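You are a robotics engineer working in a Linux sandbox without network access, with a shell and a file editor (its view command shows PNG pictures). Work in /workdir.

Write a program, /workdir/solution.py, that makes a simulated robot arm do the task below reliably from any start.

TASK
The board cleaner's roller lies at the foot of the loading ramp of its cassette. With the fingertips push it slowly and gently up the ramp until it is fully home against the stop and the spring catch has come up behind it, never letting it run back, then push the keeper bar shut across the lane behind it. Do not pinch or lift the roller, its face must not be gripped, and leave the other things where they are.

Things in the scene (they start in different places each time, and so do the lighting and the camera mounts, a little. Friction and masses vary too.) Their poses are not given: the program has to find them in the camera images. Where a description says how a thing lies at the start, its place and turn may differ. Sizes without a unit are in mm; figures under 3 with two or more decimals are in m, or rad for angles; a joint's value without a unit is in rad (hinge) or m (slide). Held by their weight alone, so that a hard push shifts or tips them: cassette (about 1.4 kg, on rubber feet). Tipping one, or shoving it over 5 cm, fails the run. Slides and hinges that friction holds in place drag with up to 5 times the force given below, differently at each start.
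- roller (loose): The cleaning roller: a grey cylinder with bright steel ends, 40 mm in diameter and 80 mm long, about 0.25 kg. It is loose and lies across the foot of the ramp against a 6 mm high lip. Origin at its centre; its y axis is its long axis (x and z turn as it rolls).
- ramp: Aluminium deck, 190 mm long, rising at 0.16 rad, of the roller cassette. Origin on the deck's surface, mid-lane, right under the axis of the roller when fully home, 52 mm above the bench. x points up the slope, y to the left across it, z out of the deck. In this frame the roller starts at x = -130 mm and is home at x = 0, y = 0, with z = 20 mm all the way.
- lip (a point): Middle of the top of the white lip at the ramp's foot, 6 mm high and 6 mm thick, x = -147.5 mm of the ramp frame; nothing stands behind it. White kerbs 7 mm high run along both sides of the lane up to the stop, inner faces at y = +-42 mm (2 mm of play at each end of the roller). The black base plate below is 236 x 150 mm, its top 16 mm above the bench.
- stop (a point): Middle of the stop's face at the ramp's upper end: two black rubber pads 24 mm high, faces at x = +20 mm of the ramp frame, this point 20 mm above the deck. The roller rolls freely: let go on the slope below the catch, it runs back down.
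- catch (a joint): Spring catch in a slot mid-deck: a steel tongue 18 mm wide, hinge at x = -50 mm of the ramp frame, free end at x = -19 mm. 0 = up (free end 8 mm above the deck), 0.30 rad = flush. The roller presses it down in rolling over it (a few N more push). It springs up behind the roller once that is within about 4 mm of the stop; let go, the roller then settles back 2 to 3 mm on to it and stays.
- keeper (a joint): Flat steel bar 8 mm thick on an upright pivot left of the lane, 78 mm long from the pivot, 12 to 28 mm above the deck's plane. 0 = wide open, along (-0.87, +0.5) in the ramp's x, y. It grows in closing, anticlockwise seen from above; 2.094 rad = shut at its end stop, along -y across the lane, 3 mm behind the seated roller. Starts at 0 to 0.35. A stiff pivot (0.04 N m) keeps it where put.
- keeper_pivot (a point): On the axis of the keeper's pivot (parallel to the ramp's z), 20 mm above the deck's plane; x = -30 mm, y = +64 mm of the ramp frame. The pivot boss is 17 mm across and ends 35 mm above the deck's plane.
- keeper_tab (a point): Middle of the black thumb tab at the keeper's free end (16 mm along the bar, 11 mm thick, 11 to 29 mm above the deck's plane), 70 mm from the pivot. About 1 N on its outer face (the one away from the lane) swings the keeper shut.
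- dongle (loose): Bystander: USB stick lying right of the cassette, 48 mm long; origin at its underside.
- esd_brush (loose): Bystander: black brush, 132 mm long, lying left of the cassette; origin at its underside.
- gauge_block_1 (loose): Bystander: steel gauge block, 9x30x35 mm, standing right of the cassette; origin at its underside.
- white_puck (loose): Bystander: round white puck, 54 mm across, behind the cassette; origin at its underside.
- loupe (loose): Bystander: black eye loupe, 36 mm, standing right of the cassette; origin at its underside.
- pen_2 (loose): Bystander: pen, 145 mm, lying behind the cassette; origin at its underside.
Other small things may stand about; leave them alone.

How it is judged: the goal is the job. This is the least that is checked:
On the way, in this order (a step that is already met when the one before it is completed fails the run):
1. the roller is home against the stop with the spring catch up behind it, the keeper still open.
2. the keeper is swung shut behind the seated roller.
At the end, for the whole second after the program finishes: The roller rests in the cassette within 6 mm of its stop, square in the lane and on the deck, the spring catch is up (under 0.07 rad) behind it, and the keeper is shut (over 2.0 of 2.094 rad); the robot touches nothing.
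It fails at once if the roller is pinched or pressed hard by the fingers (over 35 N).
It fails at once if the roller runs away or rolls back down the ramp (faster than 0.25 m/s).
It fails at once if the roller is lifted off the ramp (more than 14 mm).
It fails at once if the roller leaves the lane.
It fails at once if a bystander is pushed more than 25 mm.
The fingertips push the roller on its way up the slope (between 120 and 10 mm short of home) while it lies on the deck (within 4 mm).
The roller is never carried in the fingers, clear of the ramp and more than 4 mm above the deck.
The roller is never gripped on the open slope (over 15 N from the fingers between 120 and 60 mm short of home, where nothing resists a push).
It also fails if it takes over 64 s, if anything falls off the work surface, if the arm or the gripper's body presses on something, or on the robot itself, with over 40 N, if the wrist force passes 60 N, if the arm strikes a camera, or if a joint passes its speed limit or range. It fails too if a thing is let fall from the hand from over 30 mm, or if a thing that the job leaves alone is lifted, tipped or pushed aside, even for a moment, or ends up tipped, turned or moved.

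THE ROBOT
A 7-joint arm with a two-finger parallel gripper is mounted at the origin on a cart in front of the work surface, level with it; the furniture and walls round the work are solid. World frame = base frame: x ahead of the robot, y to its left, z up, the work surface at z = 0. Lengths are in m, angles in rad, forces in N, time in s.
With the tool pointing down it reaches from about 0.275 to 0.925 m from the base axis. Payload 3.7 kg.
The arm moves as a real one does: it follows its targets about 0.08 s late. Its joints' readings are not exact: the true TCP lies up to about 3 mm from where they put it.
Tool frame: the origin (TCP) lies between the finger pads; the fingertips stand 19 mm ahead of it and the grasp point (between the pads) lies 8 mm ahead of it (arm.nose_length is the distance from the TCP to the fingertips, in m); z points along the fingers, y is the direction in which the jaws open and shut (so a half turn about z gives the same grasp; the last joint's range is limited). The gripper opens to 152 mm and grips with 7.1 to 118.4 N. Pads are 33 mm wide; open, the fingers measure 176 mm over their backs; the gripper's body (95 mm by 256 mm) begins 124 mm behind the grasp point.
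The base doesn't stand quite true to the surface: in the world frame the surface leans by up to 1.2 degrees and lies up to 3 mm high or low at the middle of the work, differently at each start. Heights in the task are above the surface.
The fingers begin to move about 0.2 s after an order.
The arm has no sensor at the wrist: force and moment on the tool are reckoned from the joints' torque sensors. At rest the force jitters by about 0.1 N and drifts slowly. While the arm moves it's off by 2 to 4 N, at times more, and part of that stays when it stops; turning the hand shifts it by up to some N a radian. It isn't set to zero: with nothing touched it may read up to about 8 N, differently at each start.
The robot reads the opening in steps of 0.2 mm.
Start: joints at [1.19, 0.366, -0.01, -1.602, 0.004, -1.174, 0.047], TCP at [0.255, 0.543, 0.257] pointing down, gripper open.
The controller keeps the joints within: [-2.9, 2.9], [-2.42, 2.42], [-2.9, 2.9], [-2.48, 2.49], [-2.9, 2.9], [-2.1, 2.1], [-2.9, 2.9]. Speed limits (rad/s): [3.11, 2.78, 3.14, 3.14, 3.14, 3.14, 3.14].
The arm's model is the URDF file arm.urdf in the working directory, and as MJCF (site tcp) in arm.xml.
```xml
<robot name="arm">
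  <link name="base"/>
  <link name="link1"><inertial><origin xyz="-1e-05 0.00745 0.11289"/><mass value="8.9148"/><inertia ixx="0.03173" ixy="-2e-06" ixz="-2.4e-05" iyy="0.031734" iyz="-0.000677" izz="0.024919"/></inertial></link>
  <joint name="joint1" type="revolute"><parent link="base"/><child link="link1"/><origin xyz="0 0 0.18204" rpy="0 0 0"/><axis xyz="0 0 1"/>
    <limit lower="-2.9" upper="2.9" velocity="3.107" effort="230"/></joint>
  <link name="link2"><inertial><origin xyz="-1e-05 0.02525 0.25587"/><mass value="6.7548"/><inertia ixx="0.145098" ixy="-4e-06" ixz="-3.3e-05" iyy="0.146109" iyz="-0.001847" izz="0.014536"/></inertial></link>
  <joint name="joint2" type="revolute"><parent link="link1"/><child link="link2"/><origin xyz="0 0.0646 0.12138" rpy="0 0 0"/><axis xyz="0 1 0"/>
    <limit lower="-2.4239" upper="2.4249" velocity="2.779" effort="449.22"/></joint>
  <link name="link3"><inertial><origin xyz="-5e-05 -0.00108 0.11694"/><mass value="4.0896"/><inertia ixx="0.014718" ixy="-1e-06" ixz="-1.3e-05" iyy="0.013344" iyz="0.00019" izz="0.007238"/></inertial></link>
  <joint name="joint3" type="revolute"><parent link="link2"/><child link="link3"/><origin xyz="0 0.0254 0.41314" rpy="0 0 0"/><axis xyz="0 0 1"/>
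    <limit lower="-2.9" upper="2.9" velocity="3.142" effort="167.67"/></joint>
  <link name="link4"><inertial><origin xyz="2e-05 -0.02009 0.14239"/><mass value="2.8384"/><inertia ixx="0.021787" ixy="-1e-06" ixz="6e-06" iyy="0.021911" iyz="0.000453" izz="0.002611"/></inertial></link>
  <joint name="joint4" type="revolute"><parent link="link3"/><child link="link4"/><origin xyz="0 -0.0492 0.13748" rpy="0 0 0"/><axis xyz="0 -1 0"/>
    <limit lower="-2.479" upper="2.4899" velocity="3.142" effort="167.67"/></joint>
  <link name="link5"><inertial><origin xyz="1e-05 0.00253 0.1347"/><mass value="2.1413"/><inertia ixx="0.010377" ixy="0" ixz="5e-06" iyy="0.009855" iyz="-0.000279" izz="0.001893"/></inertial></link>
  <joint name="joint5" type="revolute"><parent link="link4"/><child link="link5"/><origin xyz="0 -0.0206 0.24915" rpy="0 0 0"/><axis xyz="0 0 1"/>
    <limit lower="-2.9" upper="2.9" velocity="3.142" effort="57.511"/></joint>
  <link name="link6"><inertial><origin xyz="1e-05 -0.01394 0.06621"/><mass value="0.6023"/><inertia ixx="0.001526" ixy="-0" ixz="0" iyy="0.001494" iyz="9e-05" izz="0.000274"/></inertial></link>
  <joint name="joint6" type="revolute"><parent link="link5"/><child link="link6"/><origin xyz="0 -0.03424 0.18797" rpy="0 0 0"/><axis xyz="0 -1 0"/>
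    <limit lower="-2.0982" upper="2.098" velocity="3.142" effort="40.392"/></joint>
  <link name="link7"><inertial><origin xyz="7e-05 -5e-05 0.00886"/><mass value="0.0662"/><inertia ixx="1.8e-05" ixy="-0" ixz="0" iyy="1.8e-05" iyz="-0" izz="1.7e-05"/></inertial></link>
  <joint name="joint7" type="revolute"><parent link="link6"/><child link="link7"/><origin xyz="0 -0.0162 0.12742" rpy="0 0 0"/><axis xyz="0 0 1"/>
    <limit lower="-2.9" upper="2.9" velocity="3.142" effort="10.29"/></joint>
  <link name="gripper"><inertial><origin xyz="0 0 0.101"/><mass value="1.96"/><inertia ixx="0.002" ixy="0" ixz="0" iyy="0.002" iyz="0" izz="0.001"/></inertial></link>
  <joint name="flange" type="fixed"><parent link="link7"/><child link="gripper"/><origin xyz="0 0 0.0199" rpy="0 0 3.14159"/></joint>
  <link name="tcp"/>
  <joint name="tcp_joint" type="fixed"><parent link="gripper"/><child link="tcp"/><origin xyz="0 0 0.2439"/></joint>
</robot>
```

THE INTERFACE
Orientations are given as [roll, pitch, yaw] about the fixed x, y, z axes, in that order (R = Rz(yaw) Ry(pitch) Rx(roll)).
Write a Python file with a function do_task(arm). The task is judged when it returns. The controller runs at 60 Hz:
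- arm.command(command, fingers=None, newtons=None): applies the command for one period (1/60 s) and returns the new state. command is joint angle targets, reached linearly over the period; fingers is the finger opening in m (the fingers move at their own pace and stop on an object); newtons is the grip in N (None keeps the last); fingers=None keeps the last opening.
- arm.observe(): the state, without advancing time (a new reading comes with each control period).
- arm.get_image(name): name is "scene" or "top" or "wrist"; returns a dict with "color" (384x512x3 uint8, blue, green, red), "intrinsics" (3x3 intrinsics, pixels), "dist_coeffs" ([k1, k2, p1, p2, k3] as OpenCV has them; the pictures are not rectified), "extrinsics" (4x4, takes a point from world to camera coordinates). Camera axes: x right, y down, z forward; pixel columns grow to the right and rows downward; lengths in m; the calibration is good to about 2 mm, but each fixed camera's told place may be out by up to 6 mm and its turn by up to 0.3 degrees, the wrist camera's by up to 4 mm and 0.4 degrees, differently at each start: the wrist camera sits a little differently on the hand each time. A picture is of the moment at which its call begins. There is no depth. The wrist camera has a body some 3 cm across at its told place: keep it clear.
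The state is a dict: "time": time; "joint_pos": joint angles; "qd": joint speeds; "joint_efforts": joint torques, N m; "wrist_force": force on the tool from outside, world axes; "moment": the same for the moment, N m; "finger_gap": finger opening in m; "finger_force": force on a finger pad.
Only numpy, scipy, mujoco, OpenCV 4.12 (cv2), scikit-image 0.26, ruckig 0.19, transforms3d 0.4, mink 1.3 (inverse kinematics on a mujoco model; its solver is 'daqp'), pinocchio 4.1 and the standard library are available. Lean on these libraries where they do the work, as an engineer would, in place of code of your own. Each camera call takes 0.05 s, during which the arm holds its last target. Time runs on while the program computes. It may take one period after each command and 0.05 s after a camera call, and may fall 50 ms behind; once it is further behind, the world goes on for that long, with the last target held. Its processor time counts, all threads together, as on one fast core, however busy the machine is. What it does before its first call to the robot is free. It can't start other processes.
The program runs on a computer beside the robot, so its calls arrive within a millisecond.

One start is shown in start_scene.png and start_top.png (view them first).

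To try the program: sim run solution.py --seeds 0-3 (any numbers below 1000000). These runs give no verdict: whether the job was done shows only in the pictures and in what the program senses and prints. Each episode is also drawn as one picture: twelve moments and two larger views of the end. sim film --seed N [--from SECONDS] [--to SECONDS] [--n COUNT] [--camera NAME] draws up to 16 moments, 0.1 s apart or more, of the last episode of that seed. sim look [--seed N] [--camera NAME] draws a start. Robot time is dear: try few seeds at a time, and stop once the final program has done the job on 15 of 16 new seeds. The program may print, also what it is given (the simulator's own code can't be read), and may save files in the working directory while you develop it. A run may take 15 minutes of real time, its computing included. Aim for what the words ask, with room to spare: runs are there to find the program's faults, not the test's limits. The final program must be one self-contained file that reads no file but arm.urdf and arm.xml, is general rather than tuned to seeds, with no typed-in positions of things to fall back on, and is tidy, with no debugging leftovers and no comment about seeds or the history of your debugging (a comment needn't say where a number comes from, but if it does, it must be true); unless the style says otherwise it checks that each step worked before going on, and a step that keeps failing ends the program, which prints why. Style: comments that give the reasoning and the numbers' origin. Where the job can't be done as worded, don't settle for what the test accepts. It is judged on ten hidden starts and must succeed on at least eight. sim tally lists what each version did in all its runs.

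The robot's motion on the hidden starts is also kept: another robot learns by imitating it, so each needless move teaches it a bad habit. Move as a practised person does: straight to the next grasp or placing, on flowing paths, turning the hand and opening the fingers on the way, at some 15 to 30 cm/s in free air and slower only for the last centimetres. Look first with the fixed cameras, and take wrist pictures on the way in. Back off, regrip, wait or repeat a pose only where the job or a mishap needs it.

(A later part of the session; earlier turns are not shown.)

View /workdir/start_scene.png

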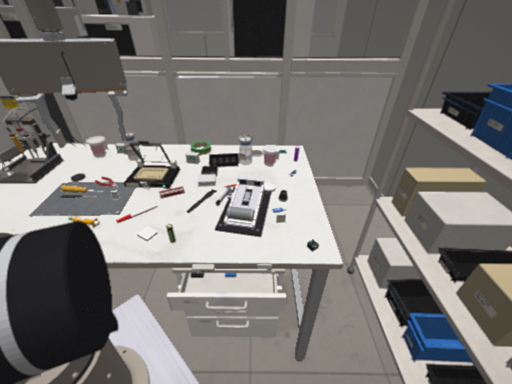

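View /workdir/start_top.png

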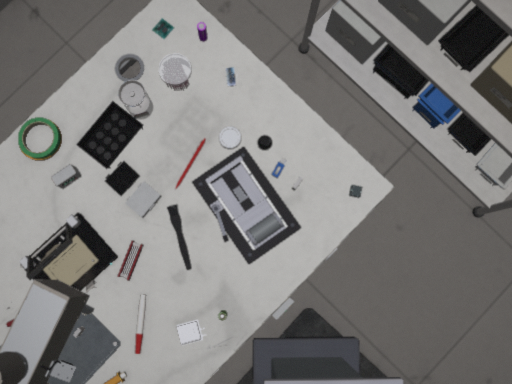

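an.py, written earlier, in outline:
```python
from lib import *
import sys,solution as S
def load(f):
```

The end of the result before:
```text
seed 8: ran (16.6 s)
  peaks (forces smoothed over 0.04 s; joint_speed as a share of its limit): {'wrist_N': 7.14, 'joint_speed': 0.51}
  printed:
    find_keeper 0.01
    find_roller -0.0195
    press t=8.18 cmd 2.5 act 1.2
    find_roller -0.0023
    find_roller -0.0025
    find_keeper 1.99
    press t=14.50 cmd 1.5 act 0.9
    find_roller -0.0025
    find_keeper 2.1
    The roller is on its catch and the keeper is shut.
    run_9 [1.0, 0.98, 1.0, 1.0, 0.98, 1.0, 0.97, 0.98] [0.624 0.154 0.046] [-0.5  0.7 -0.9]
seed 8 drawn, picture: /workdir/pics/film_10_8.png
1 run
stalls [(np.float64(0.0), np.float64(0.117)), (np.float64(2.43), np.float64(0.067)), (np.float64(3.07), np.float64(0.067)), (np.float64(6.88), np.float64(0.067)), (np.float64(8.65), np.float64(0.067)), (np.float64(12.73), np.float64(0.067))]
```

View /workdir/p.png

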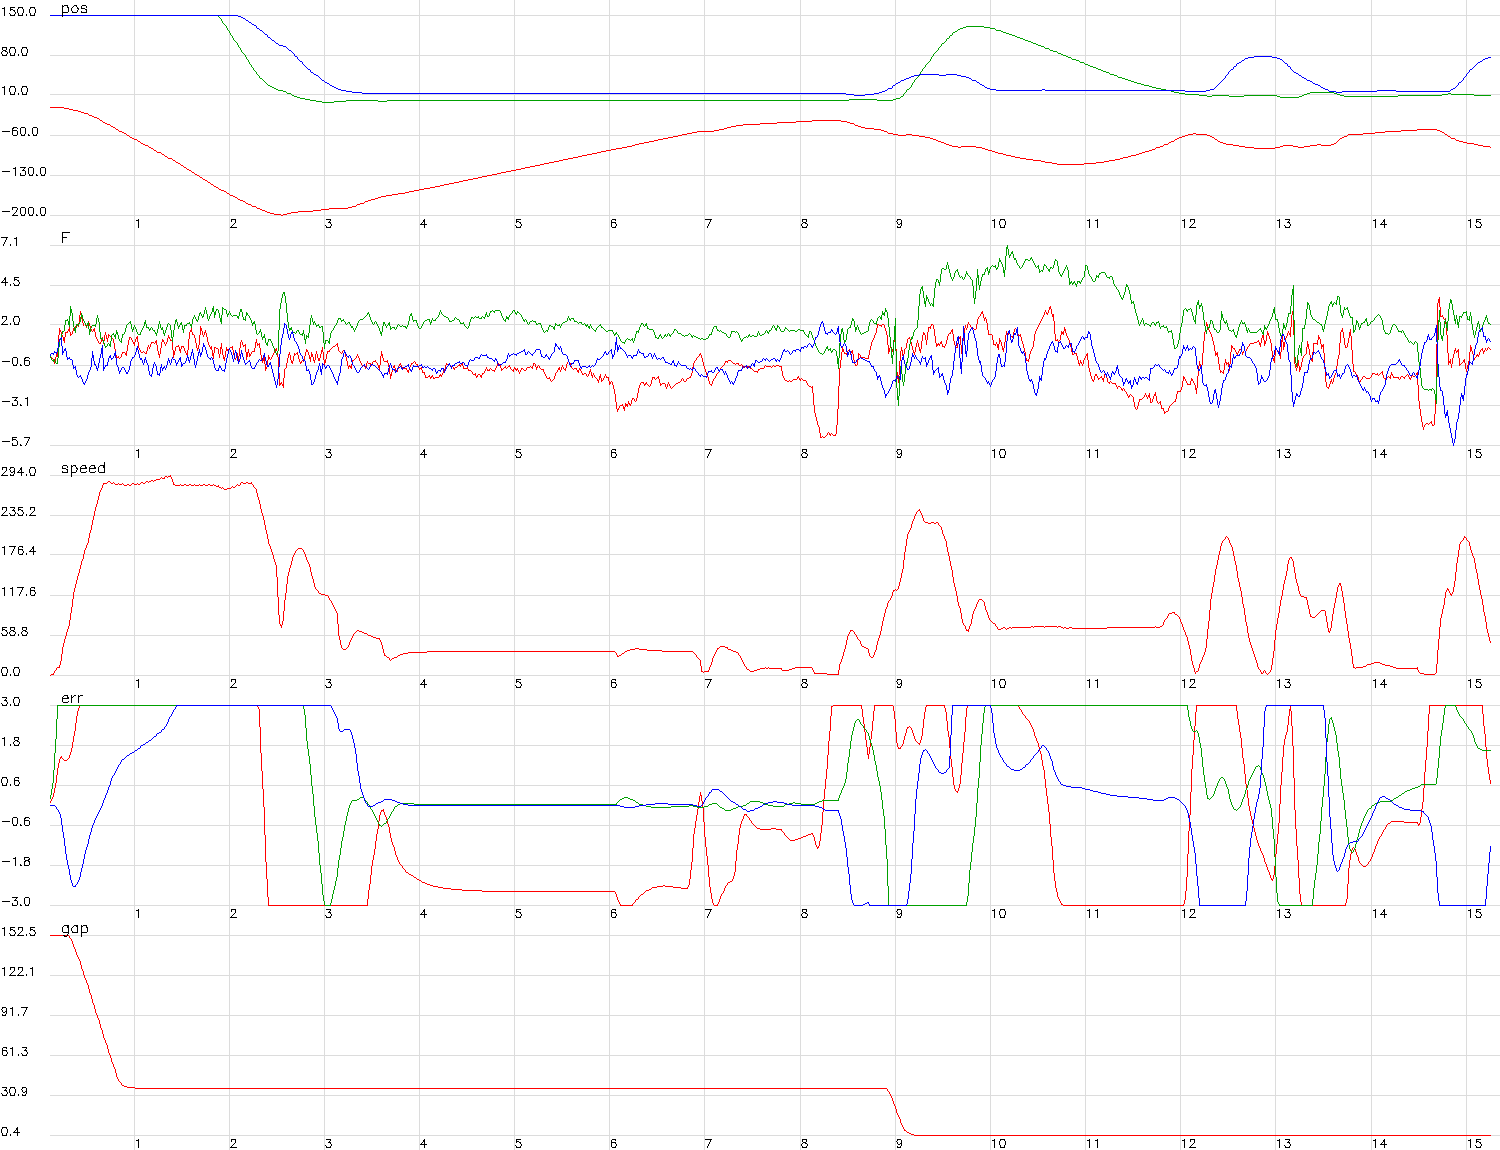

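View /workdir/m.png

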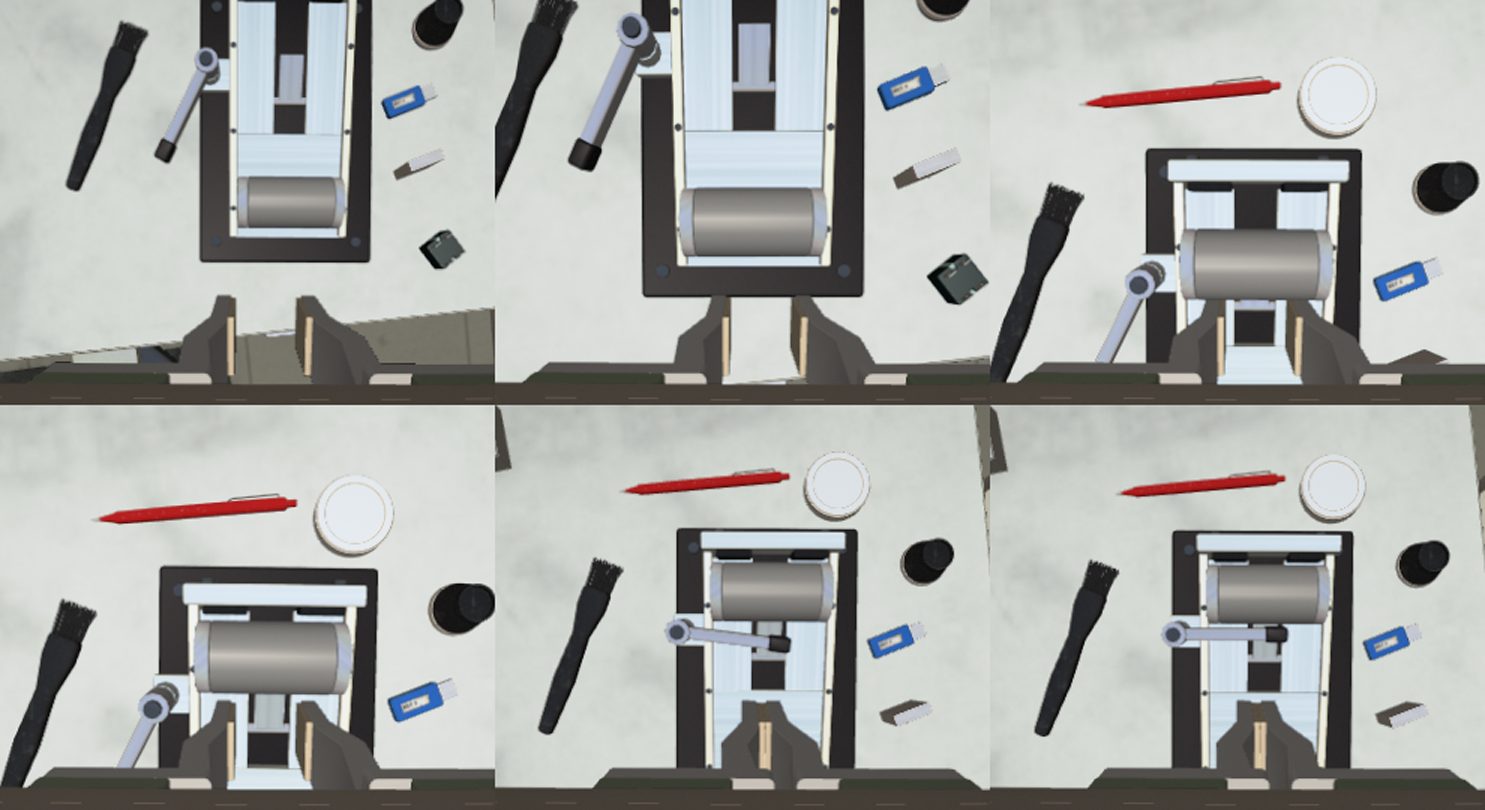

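```bash
cd /workdir; sed -n '/^# -* motion/,$p' solution.py; awk 'length>120' solution.py; python -m pyflakes solution.py 2>&1 | head
```

```text
# ------------------------------------------------------------------ motion
# A hand pose is six numbers in the ramp's frame: the point midway between the
# fingertips, and a turn away from HAND (fingers square to the deck, jaws
# across the lane, camera on the uphill side where it sees the work).
HAND = pose(np.pi * X) @ pose(place=-NOSE * Z)
ACCELERATION = 0.6
CRUISE = 0.28         # in free air
PUSH = 0.035          # with the roller
SWING = 0.07          # with the keeper
CREEP = 0.010         # on to an end stop

# While creeping the force reading wanders by about 1 N, so 2.5 N more is a stop.
# The arm yields about 1 mm to 3 N and lags 1 mm; a 4 mm overrun allows for that
# and for 1 to 2 mm of error in the pictures, yet can't shove the cassette far.
STOP_FORCE = 2.5
OVERRUN = 4 * MM
BLOCKED_FORCE = 20.0  # above the job's few N plus the reading's error, below the roller's 35 N


def hand(x, y, z, yaw=0.0):
    return np.array([x, y, z, 0, 0, yaw])


def plan(waypoints):
    """Iterator of hand poses, one per control period, through (pose, speed limit) waypoints.

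    The monotone spline rounds the corners without overshooting on any axis, so
    a height kept at two waypoints is kept between them too.
    """
    poses, limits = (np.array(column) for column in zip(*waypoints))
    knots = np.r_[0, np.cumsum(norm(np.diff(poses[:, :3], axis=0), axis=1) + 1e-6)]
    curve = PchipInterpolator(knots, poses)
    u = np.linspace(0, knots[-1], 1500)
    s = np.r_[0, np.cumsum(norm(np.diff(curve(u)[:, :3], axis=0), axis=1))]
    # Between two waypoints keep to the larger of their limits, and brake in time for each.
    ceiling = np.maximum(limits[:-1], limits[1:])[np.searchsorted(knots[1:-1], u)]
    braking = np.sqrt(limits ** 2 + 2 * ACCELERATION * np.abs(s[:, None] - np.interp(knots, u, s))).min(axis=1)
    speed = np.minimum(ceiling, braking)
    t = np.r_[0, np.cumsum(2 * np.diff(s) / (speed[1:] + speed[:-1]))]
    return iter(curve(np.interp(np.arange(DT, t[-1] + DT, DT), t, u)))


class Robot:
    """Moves the hand in the ramp's frame, whose estimate may improve on the way."""

    def __init__(self, arm):
        model = mujoco.MjModel.from_xml_path("arm.xml")
        # Place outweighs turn: at the limit of its reach the hand leans rather than strays.
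        self.reach = mink.FrameTask("tcp", "site", position_cost=1.0, orientation_cost=0.05)
        # The spare joint is spent on keeping the elbow upright.
        self.posture = mink.PostureTask(model, cost=[0, 0, 0.002, 0, 0, 0, 0])
        self.posture.set_target(np.zeros(model.nq))
        self.limits = [mink.ConfigurationLimit(model, min_distance_from_limits=0.05),
                       mink.VelocityLimit(model, {model.joint(i).name: 2.0 for i in range(model.njnt)})]
        self.arm = arm
        self.state = arm.observe()
        self.sensed = mink.Configuration(model, np.array(self.state["joint_pos"]))
        self.target = mink.Configuration(model, np.array(self.state["joint_pos"]))
        self.forces = deque([self.state["wrist_force"]], maxlen=4)
        self.correction = np.eye(4)     # of the wrist camera's told pose
        self.gap = None                 # the opening being ordered
        self.ramp = self.easing = self.frame = self.pose = None

    def start_in(self, ramp):
        """Take the first estimate of the ramp's frame, and express the hand's pose in it."""
        self.ramp = self.easing = self.frame = ramp
        self.pose = self.actual_pose()

    def tool(self):
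        self.sensed.update(np.array(self.state["joint_pos"]))
        return self.sensed.get_transform_frame_to_world("tcp", "site").as_matrix()

    def actual_pose(self):
        T = inv(self.ramp) @ self.tool() @ inv(HAND)
        return np.r_[T[:3, 3], Rotation.from_matrix(T[:3, :3]).as_rotvec()]

    def force(self):
        """Smoothed force on the tool along the ramp's axes; only its changes mean anything."""
        return np.mean(self.forces, axis=0) @ self.ramp[:3, :3]

    def picture(self, name="wrist"):
        self.state = self.arm.observe()
        correction = self.correction if name == "wrist" else np.eye(4)
        return View(self.arm.get_image(name), correction, self.tool(), self.state["finger_gap"])

    def move(self, hand_pose):
        # Two lags of 0.08 s ease a new estimate of the ramp in without a jerk.
        self.easing = self.easing + (self.ramp - self.easing) * DT / 0.08
        self.frame = self.frame + (self.easing - self.frame) * DT / 0.08
        self.pose = hand_pose
        self.reach.set_target(mink.SE3.from_matrix(self.frame @ pose(hand_pose[3:], hand_pose[:3]) @ HAND))
        velocity = mink.solve_ik(self.target, [self.reach, self.posture], DT, "daqp", damping=1e-6, limits=self.limits)
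        self.target.integrate_inplace(velocity, DT)
        self.state = self.arm.command(self.target.q, self.gap)
        self.forces.append(self.state["wrist_force"])

    def follow(self, path, until=lambda: False):
        """Go on along a planned path to its end, or until the condition holds."""
        unloaded = self.force()
        for hand_pose in path:
            self.move(hand_pose)
            if norm(self.force() - unloaded) > BLOCKED_FORCE:
                raise Failure("something blocks the hand")
            if until():
                return

    def press(self, stop):
        """Creep uphill into an end stop that is expected at this hand pose, until it is felt.

        The force reading shifts with the way the joints move, so it is compared
        with the least resistance met in this same creep, and trusted only once
        the hand is about where the stop was seen.
        """
        readings = []

        def felt():
            readings.append(self.force()[0])
            return max(readings) - readings[-1] > STOP_FORCE and self.actual_pose()[0] > stop[0] - 0.5 * MM

        self.follow(plan([(self.pose, CREEP), (stop + hand(OVERRUN, 0, 0), CREEP)]), until=felt)


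# ----------------------------------------------------------------- the job
# Two fingertips 36 mm apart keep the roller square, straddle the 18 mm catch
# and stay 12 mm inside the kerbs.  The jaws' edges do the pushing, so the
# roller is never between the pads.
PUSH_GAP = 36 * MM
# Tips above the 6 mm lip and the 8 mm catch, but below the roller's axis at 20 mm.
PUSH_HEIGHT = 13 * MM
HOME_X = -ROLLER_RADIUS - FINGER_HALF_WIDTH     # the hand's x with the roller at its stop
SEATED = -5.5 * MM                              # on the catch the roller rests at -2 to -3 mm

# The hand dips up to 5 mm where a joint reverses.  These heights allow for that
# above the kerbs and catch (8 mm) and above the keeper (29 mm).
KEEPER_HEIGHT = 17 * MM
HOP_HEIGHT = 44 * MM
TAB_RADIUS = 68 * MM     # just inside the tab's middle, so that an error can't slip off its end
SHUT_ENOUGH = KEEPER_SHUT - 0.05


def in_lane(x, z=PUSH_HEIGHT):
    return hand(x, 0, z)


def at_keeper(angle, z=KEEPER_HEIGHT):
    """The shut fingers with their front right corner on the tab's outer face.

    The face turns by 120 degrees and a square corner can follow only 90, so the
    hand turns by 35, ending flat against the shut keeper.
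    """
    yaw = np.radians(35) * (angle / KEEPER_SHUT - 1)
    contact = apply(keeper_frame(angle), np.array([TAB_RADIUS, -TAB_HALF_THICKNESS, 0]))
    x, y, _ = contact - apply(pose(yaw * Z), np.array([FINGER_HALF_WIDTH, -FINGER_THICKNESS, 0]))
    return hand(x, y, z, yaw)


def short_of(stop):
    """The waypoint, 6 mm before an end stop, at which the creep begins."""
    return stop - hand(6 * MM, 0, 0), CREEP


def survey(robot):
    """Before moving: find the cassette, and tie the wrist camera to the fingertips."""
    for _ in range(TRIES):
        ramp = find_ramp(robot.picture("top"))
        if ramp is not None:
            break
    else:
        raise Failure("the cassette is not to be seen from above")
    robot.start_in(ramp)

    # The camera's told pose is up to 4 mm and 0.4 degrees out; the priors are half of that.
    # Should the tips not stand out, the clearances still allow for the told pose.
    view = robot.picture()
    correction, share = fit_edges(view, np.eye(4), view.from_world @ view.tool,
                                  finger_edges(view.gap), spread(0.2, 0.2, 2, 2), 9)
    if share > GOOD_FIT:
        robot.correction = correction


def fix_ramp_from_above(robot, path):
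    """Correct the top camera's estimate while the hand is still well above the roller."""
    for height in (0.095, 0.075, 0.06):
        robot.follow(path, until=lambda: robot.pose[2] < height)
        # The top camera's errors come to some 15 mm on the bench, about 15 px here.
        ramp = refine_ramp(robot.picture(), robot.ramp, spread(0.6, 1, 8, 4), 21, ROLLER_START)
        if ramp is not None:
            robot.ramp = ramp
            return
    raise Failure("the wrist camera does not make out the cassette")


def look_closely(robot, roller_x):
    """A wrist picture at low speed, sharp enough to measure in; it also renews the ramp's frame."""
    view = robot.picture()
    ramp = refine_ramp(view, robot.ramp, spread(0.2, 0.5, 3, 1.5), 9, roller_x)
    if ramp is not None:
        robot.ramp = ramp
    return view


def roller_is_seated(view, ramp):
    x = find_roller(view, ramp)
    return x is not None and x > SEATED


def reach_behind_roller(robot):
    """Start one sweep down behind the roller and up the ramp, looking on the way.

    Returns the rest of the sweep, and the open keeper's angle.
    """
    touch = ROLLER_START + HOME_X
    robot.gap = PUSH_GAP
    # The hand stays high over the clutter, comes down 20 mm behind the roller already
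    # heading uphill, and is steady at the pushing speed when it touches.
    above = hand(touch - 0.026, 0.025, 0.105)
    path = plan([(robot.pose, 0),
                 ((robot.pose + above) / 2 + hand(0, 0, 0.03), CRUISE),
                 (above, 0.17),
                 (in_lane(touch - 0.024, 0.045), 0.12),
                 (in_lane(touch - 0.019, 0.019), 0.05),
                 (in_lane(touch - 0.011), PUSH),
                 (in_lane(HOME_X - 0.012), PUSH),
                 short_of(in_lane(HOME_X))])
    fix_ramp_from_above(robot, path)
    robot.follow(path, until=lambda: robot.pose[2] < 0.019)
    keeper = find_keeper(look_closely(robot, ROLLER_START), robot.ramp)
    # An unseen keeper is swept up from wide open, which meets it wherever it stands.
    return path, 0.0 if keeper is None else keeper


def seat_roller(robot, path):
    """Push the roller to its stop, and see that it stays when the fingers ease off."""
    home = in_lane(HOME_X)
    for _ in range(TRIES):
        robot.follow(path)
        robot.press(home)
        # Ease off with the tips still low: only the catch can then hold the roller
        # on the slope, and if it is not up the roller just follows the fingers.
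        robot.follow(plan([(robot.pose, 0), (in_lane(HOME_X - 0.025), PUSH)]),
                     until=lambda: robot.actual_pose()[0] < HOME_X - 0.009)
        if roller_is_seated(look_closely(robot, 0), robot.ramp):
            return
        path = plan([(robot.pose, 0), ((robot.pose + short_of(home)[0]) / 2, PUSH), short_of(home)])
    raise Failure("the catch does not hold the roller")


def shut_keeper(robot, angle):
    """Hop over the keeper, sweep it shut along its arc, and draw back to look."""
    robot.gap = 0.0
    shut = at_keeper(KEEPER_SHUT)
    lift_off = [(robot.pose, PUSH), (robot.pose + hand(-0.012, 0.002, 0.014), 0.12)]
    for _ in range(TRIES):
        angle = min(angle, KEEPER_SHUT - 0.2)
        # The fingers loop over the tab and come down some 14 mm (0.2 rad) outside it.
        outside = at_keeper(angle - 0.22, 0.032)
        above = outside + 0.010 * (robot.pose - outside) / norm((robot.pose - outside)[:2])
        crossing = 0.6 * robot.pose + 0.4 * outside
        above[2] = crossing[2] = HOP_HEIGHT
        loop = [(crossing, 0.22), (above, 0.12), (outside, 0.09),
                (at_keeper(angle - 0.14, KEEPER_HEIGHT + 0.003), SWING)]
        arc = [(at_keeper(a), SWING) for a in np.linspace(angle - 0.02, KEEPER_SHUT - 0.18, 14)]
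        robot.follow(plan(lift_off + loop + arc + [short_of(shut)]))
        robot.press(shut)

        # Off the tab first, then up, so as not to drag it.
        robot.follow(plan([(robot.pose, 0),
                           (shut + hand(-0.012, 0, 0.003), 0.10),
                           (shut + hand(-0.025, 0, 0.03), 0.18),
                           (shut + hand(-0.030, 0, 0.06), 0)]))
        view = look_closely(robot, 0)
        if not roller_is_seated(view, robot.ramp):
            raise Failure("the roller is no longer seen on its catch")
        angle = find_keeper(view, robot.ramp)
        if angle is None:
            raise Failure("the keeper is not to be seen")
        if angle > SHUT_ENOUGH:
            return
        lift_off = [(robot.pose, 0)]
    raise Failure(f"the keeper stays at {angle:.2f} rad")


def do_task(arm):
    robot = Robot(arm)
    try:
        survey(robot)
        sweep, keeper = reach_behind_roller(robot)
        seat_roller(robot, sweep)
        shut_keeper(robot, keeper)
    except Failure as why:
        print(f"Stopped: {why}.")
    else:
        print("The roller is on its catch and the keeper is shut.")
```

```bash
cd /workdir; cat > clr.py <<'E'
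from an import *
for k,ang in((6,.22),(7,.05),(8,.28),(9,.01)):
    log,ims,C,t,cmd,act,F=load(f'd/run_{k}.pk')
    K=S.keeper_frame(ang)
    bar=S.apply(K,np.array([[r,s*(5.5 if r>=62 else 4),z] for r in range(0,79,2) for s in(-1,0,1) for z in(12,20,29)])*1e-3)
    boss=S.PIVOT+np.array([[8.5*np.cos(a),8.5*np.sin(a),z] for a in np.arange(0,6.3,.3) for z in(20,38)])*1e-3
    P=np.r_[bar,boss];i1=np.argmax(cmd[:,1]<.001);i2=np.argmax(cmd[:,1]*(np.arange(len(t))>i1));i3=i2+np.argmax(act[i2:,2]<.024)
    d=[]
    for l in log[:i3]:
        p=S.apply(S.inv(fk(l[1]['joint_pos']))@l[3],P);h=l[1]['finger_gap']/2+.012
        d.append(np.linalg.norm(np.c_[np.clip(abs(p[:,0])-.0165,0,9),np.clip(abs(p[:,1])-h,0,9),np.clip(.0-(p[:,2]-.019),None,0)],axis=1).min())
    d=np.array(d);print(k,'min clearance mm',(d.min()*1e3).round(1),'at',act[d.argmin()]*1e3)
E
python clr.py; sim run solution.py --seeds 109; sim run solution.py --seeds 1000-1003
```

```text
6 min clearance mm 10.2 at [-92.2603 117.1597  25.1856]
7 min clearance mm 9.5 at [-85.7809 126.2304  24.317 ]
8 min clearance mm 9.4 at [-96.2403 113.2288  24.8663]
9 min clearance mm 9.6 at [-63.4239  56.4245  45.6491]
seed 109: ran (14.02 s)
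  peaks (forces smoothed over 0.04 s; joint_speed as a share of its limit): {'wrist_N': 7.08, 'joint_speed': 0.55}
  printed:
    The roller is on its catch and the keeper is shut.
seed 109 drawn, picture: /workdir/pics/film_11_109.png
1 run
seed 1000: ran (14.02 s)
  peaks (forces smoothed over 0.04 s; joint_speed as a share of its limit): {'wrist_N': 5.26, 'joint_speed': 0.54}
  printed:
    The roller is on its catch and the keeper is shut.
seed 1001: ran (14.77 s, 0.11 s of it while the program computed)
  peaks (forces smoothed over 0.04 s; joint_speed as a share of its limit): {'wrist_N': 5.54, 'joint_speed': 0.51}
  printed:
    The roller is on its catch and the keeper is shut.
seed 1002: ran (14.62 s, 0.16 s of it while the program computed)
  peaks (forces smoothed over 0.04 s; joint_speed as a share of its limit): {'wrist_N': 7.21, 'joint_speed': 0.54}
  printed:
    The roller is on its catch and the keeper is shut.
seed 1003: ran (14.28 s, 0.08 s of it while the program computed)
  peaks (forces smoothed over 0.04 s; joint_speed as a share of its limit): {'wrist_N': 10.35, 'joint_speed': 0.5}
  printed:
    The roller is on its catch and the keeper is shut.
seed 1000 drawn, picture: /workdir/pics/film_15_1000.png
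seed 1001 drawn, picture: /workdir/pics/film_15_1001.png
seed 1002 drawn, picture: /workdir/pics/film_15_1002.png
seed 1003 drawn, picture: /workdir/pics/film_15_1003.png
4 run
```

```bash
cd /workdir; sim run solution.py --seeds 1004-1009 | grep -v drawn
```

```text
seed 1004: ran (14.45 s, 0.15 s of it while the program computed)
  peaks (forces smoothed over 0.04 s; joint_speed as a share of its limit): {'wrist_N': 7.5, 'joint_speed': 0.54}
  printed:
    The roller is on its catch and the keeper is shut.
seed 1005: ran (14.92 s, 0.17 s of it while the program computed)
  peaks (forces smoothed over 0.04 s; joint_speed as a share of its limit): {'wrist_N': 4.57, 'joint_speed': 0.49}
  printed:
    The roller is on its catch and the keeper is shut.
seed 1006: ran (14.36 s, 0.17 s of it while the program computed)
  peaks (forces smoothed over 0.04 s; joint_speed as a share of its limit): {'wrist_N': 8.16, 'joint_speed': 0.55}
  printed:
    The roller is on its catch and the keeper is shut.
seed 1007: ran (14.43 s, 0.12 s of it while the program computed)
  peaks (forces smoothed over 0.04 s; joint_speed as a share of its limit): {'wrist_N': 6.26, 'joint_speed': 0.55}
  printed:
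    The roller is on its catch and the keeper is shut.
seed 1008: ran (14.45 s, 0.05 s of it while the program computed)
  peaks (forces smoothed over 0.04 s; joint_speed as a share of its limit): {'wrist_N': 6.87, 'joint_speed': 0.53}
  printed:
    The roller is on its catch and the keeper is shut.
seed 1009: ran (14.42 s)
  peaks (forces smoothed over 0.04 s; joint_speed as a share of its limit): {'wrist_N': 8.04, 'joint_speed': 0.57}
  printed:
    The roller is on its catch and the keeper is shut.
6 run
```

```bash
cd /workdir; sim run solution.py --seeds 1010-1015 | grep -v drawn; python -c "
import cv2,glob,numpy as np
W=[];T=[]
for s in range(1000,1016):
    a=cv2.imread(glob.glob(f'pics/film_*_{s}.png')[0]);w=a[675:975,110:500].copy();cv2.putText(w,str(s),(5,40),0,.7,(0,0,255),2);W.append(w)
cv2.imwrite('m.png',np.vstack([np.hstack(W[i:i+4]) for i in range(0,16,4)]))"; sim tally
```

View /workdir/m.png

```text
seed 1010: ran (14.63 s, 0.13 s of it while the program computed)
  peaks (forces smoothed over 0.04 s; joint_speed as a share of its limit): {'wrist_N': 6.8, 'joint_speed': 0.56}
  printed:
    The roller is on its catch and the keeper is shut.
seed 1011: ran (14.0 s, 0.15 s of it while the program computed)
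  peaks (forces smoothed over 0.04 s; joint_speed as a share of its limit): {'wrist_N': 5.81, 'joint_speed': 0.52}
  printed:
    The roller is on its catch and the keeper is shut.
seed 1012: ran (14.97 s, 0.13 s of it while the program computed)
  peaks (forces smoothed over 0.04 s; joint_speed as a share of its limit): {'wrist_N': 7.97, 'joint_speed': 0.52}
  printed:
    The roller is on its catch and the keeper is shut.
seed 1013: ran (14.42 s, 0.12 s of it while the program computed)
  peaks (forces smoothed over 0.04 s; joint_speed as a share of its limit): {'wrist_N': 6.62, 'joint_speed': 0.53}
  printed:
    The roller is on its catch and the keeper is shut.
seed 1014: ran (14.55 s, 0.07 s of it while the program computed)
  peaks (forces smoothed over 0.04 s; joint_speed as a share of its limit): {'wrist_N': 10.44, 'joint_speed': 0.51}
  printed:
    The roller is on its catch and the keeper is shut.
seed 1015: ran (14.53 s, 0.05 s of it while the program computed)
  peaks (forces smoothed over 0.04 s; joint_speed as a share of its limit): {'wrist_N': 7.58, 'joint_speed': 0.54}
  printed:
    The roller is on its catch and the keeper is shut.
6 run
version 1, probe.py: 1 runs, on seeds 0; peak wrist force 0 N, highest fall 0 mm, largest shift of a thing to be left alone 0 mm
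version 2, probe2.py: 1 runs, on seeds 0; peak wrist force 7 N, highest fall 0 mm, largest shift of a thing to be left alone 0 mm
version 3, try1.py: 1 runs, on seeds 0; peak wrist force 5 N, highest fall 0 mm, largest shift of a thing to be left alone 0 mm
version 4, spy.py: 3 runs, on seeds 100,109,121; peak wrist force 7 N, highest fall 0 mm, largest shift of a thing to be left alone 0 mm
version 5, spy.py: 3 runs, on seeds 7,100,121; peak wrist force 10 N, highest fall 0 mm, largest shift of a thing to be left alone 0 mm
version 6, spy2.py: 1 runs, on seeds 8; peak wrist force 7 N, highest fall 0 mm, largest shift of a thing to be left alone 0 mm
version 7, solution.py as it stands: 17 runs, on seeds 109,1000-1015; peak wrist force 10 N, highest fall 0 mm, largest shift of a thing to be left alone 0 mm
```

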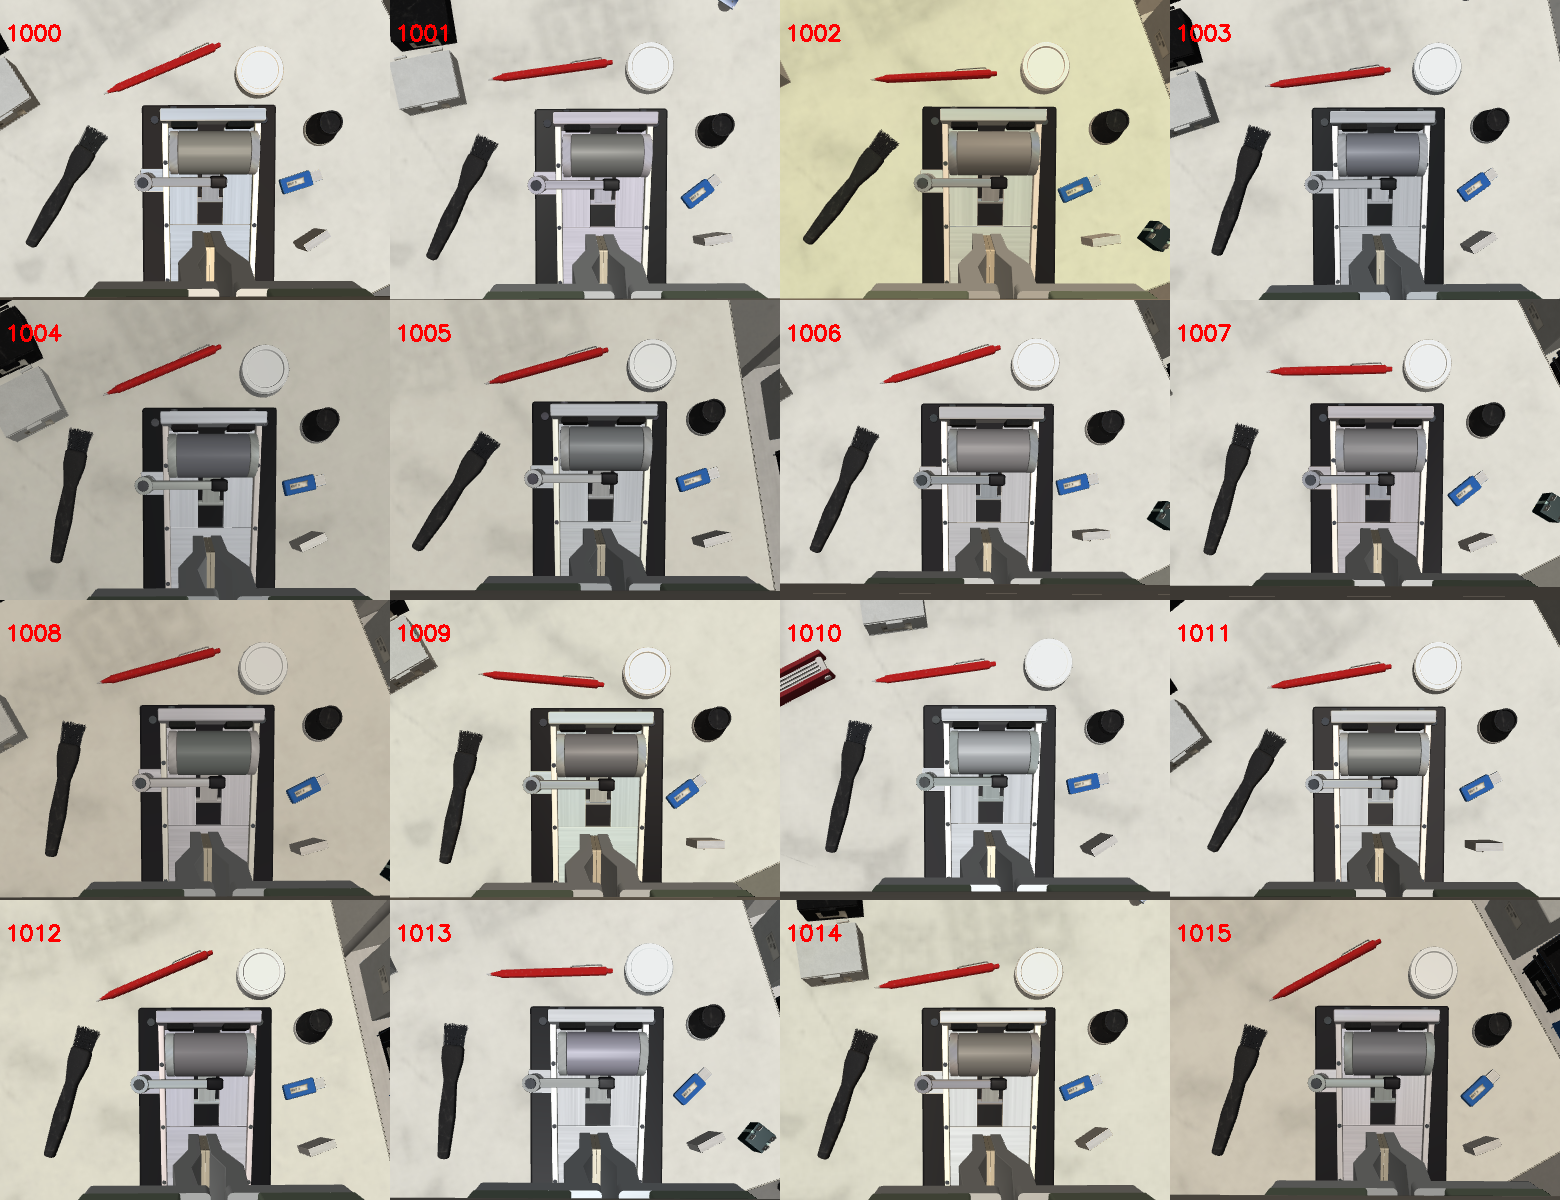

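```bash
cd /workdir; for s in 1000 1003 1005 1010 1014; do p=$(sim film --seed $s --from 6.2 --to 7.7 --n 16 --camera wrist | awk '{print $2}'); cp $p d/f_$s.png; done; python -c "
import cv2,numpy as np
R=[]
for s in(1000,1003,1005,1010,1014):
    a=cv2.imread(f'd/f_{s}.png');T=[a[225*(i//4):,300*(i%4):][50:135,166:184] for i in range(16)]
    R.append(cv2.resize(np.hstack(T),None,fx=5,fy=3,interpolation=cv2.INTER_CUBIC))
cv2.imwrite('m.png',np.vstack(R))"
```

View /workdir/m.png

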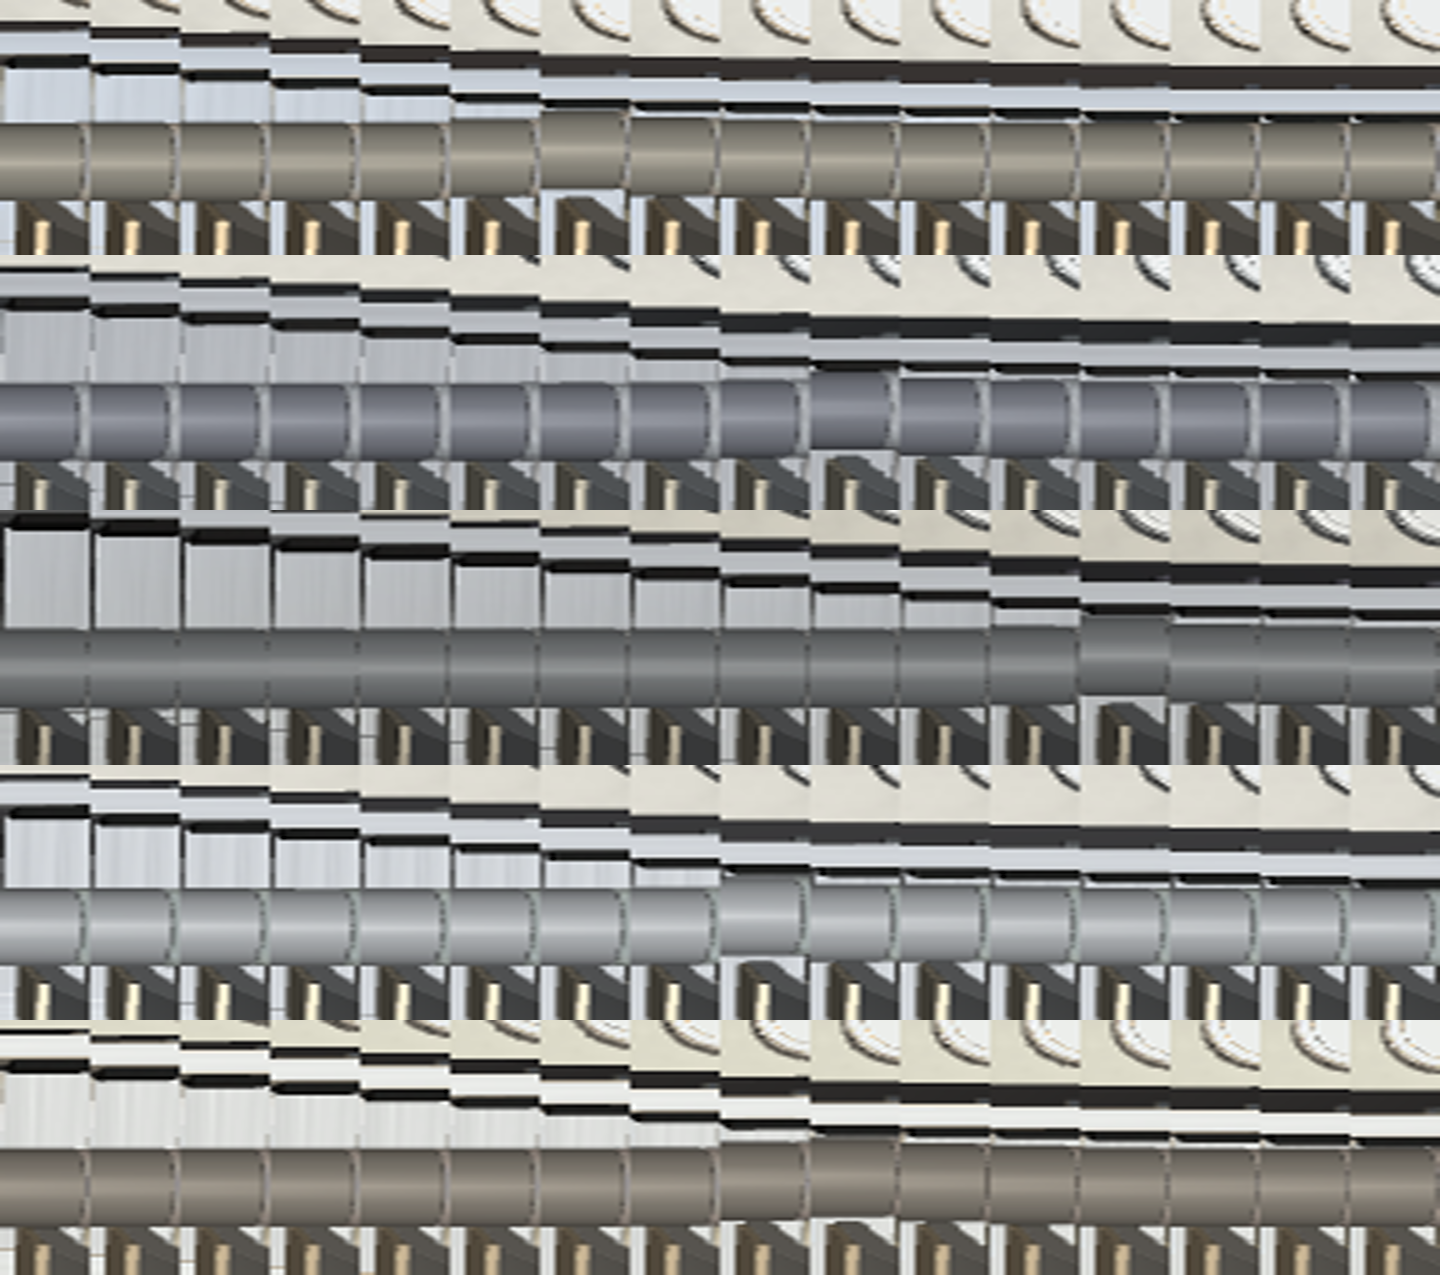

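```bash
cd /workdir; rm -rf d tops __pycache__ probe.py probe2.py lib.py ba.py t1.py t2.py t3.py try1.py an.py sum.py clr.py spy.py spy2.py sab.py wrap_tail.py m.png z.png s.png p.png p4.png f.png; ls; sim tally | tail -1
```

```text
arm.urdf
arm.xml
pics
solution.py
start_scene.png
start_top.png
version 7, solution.py as it stands: 17 runs, on seeds 109,1000-1015; peak wrist force 10 N, highest fall 0 mm, largest shift of a thing to be left alone 0 mm
```

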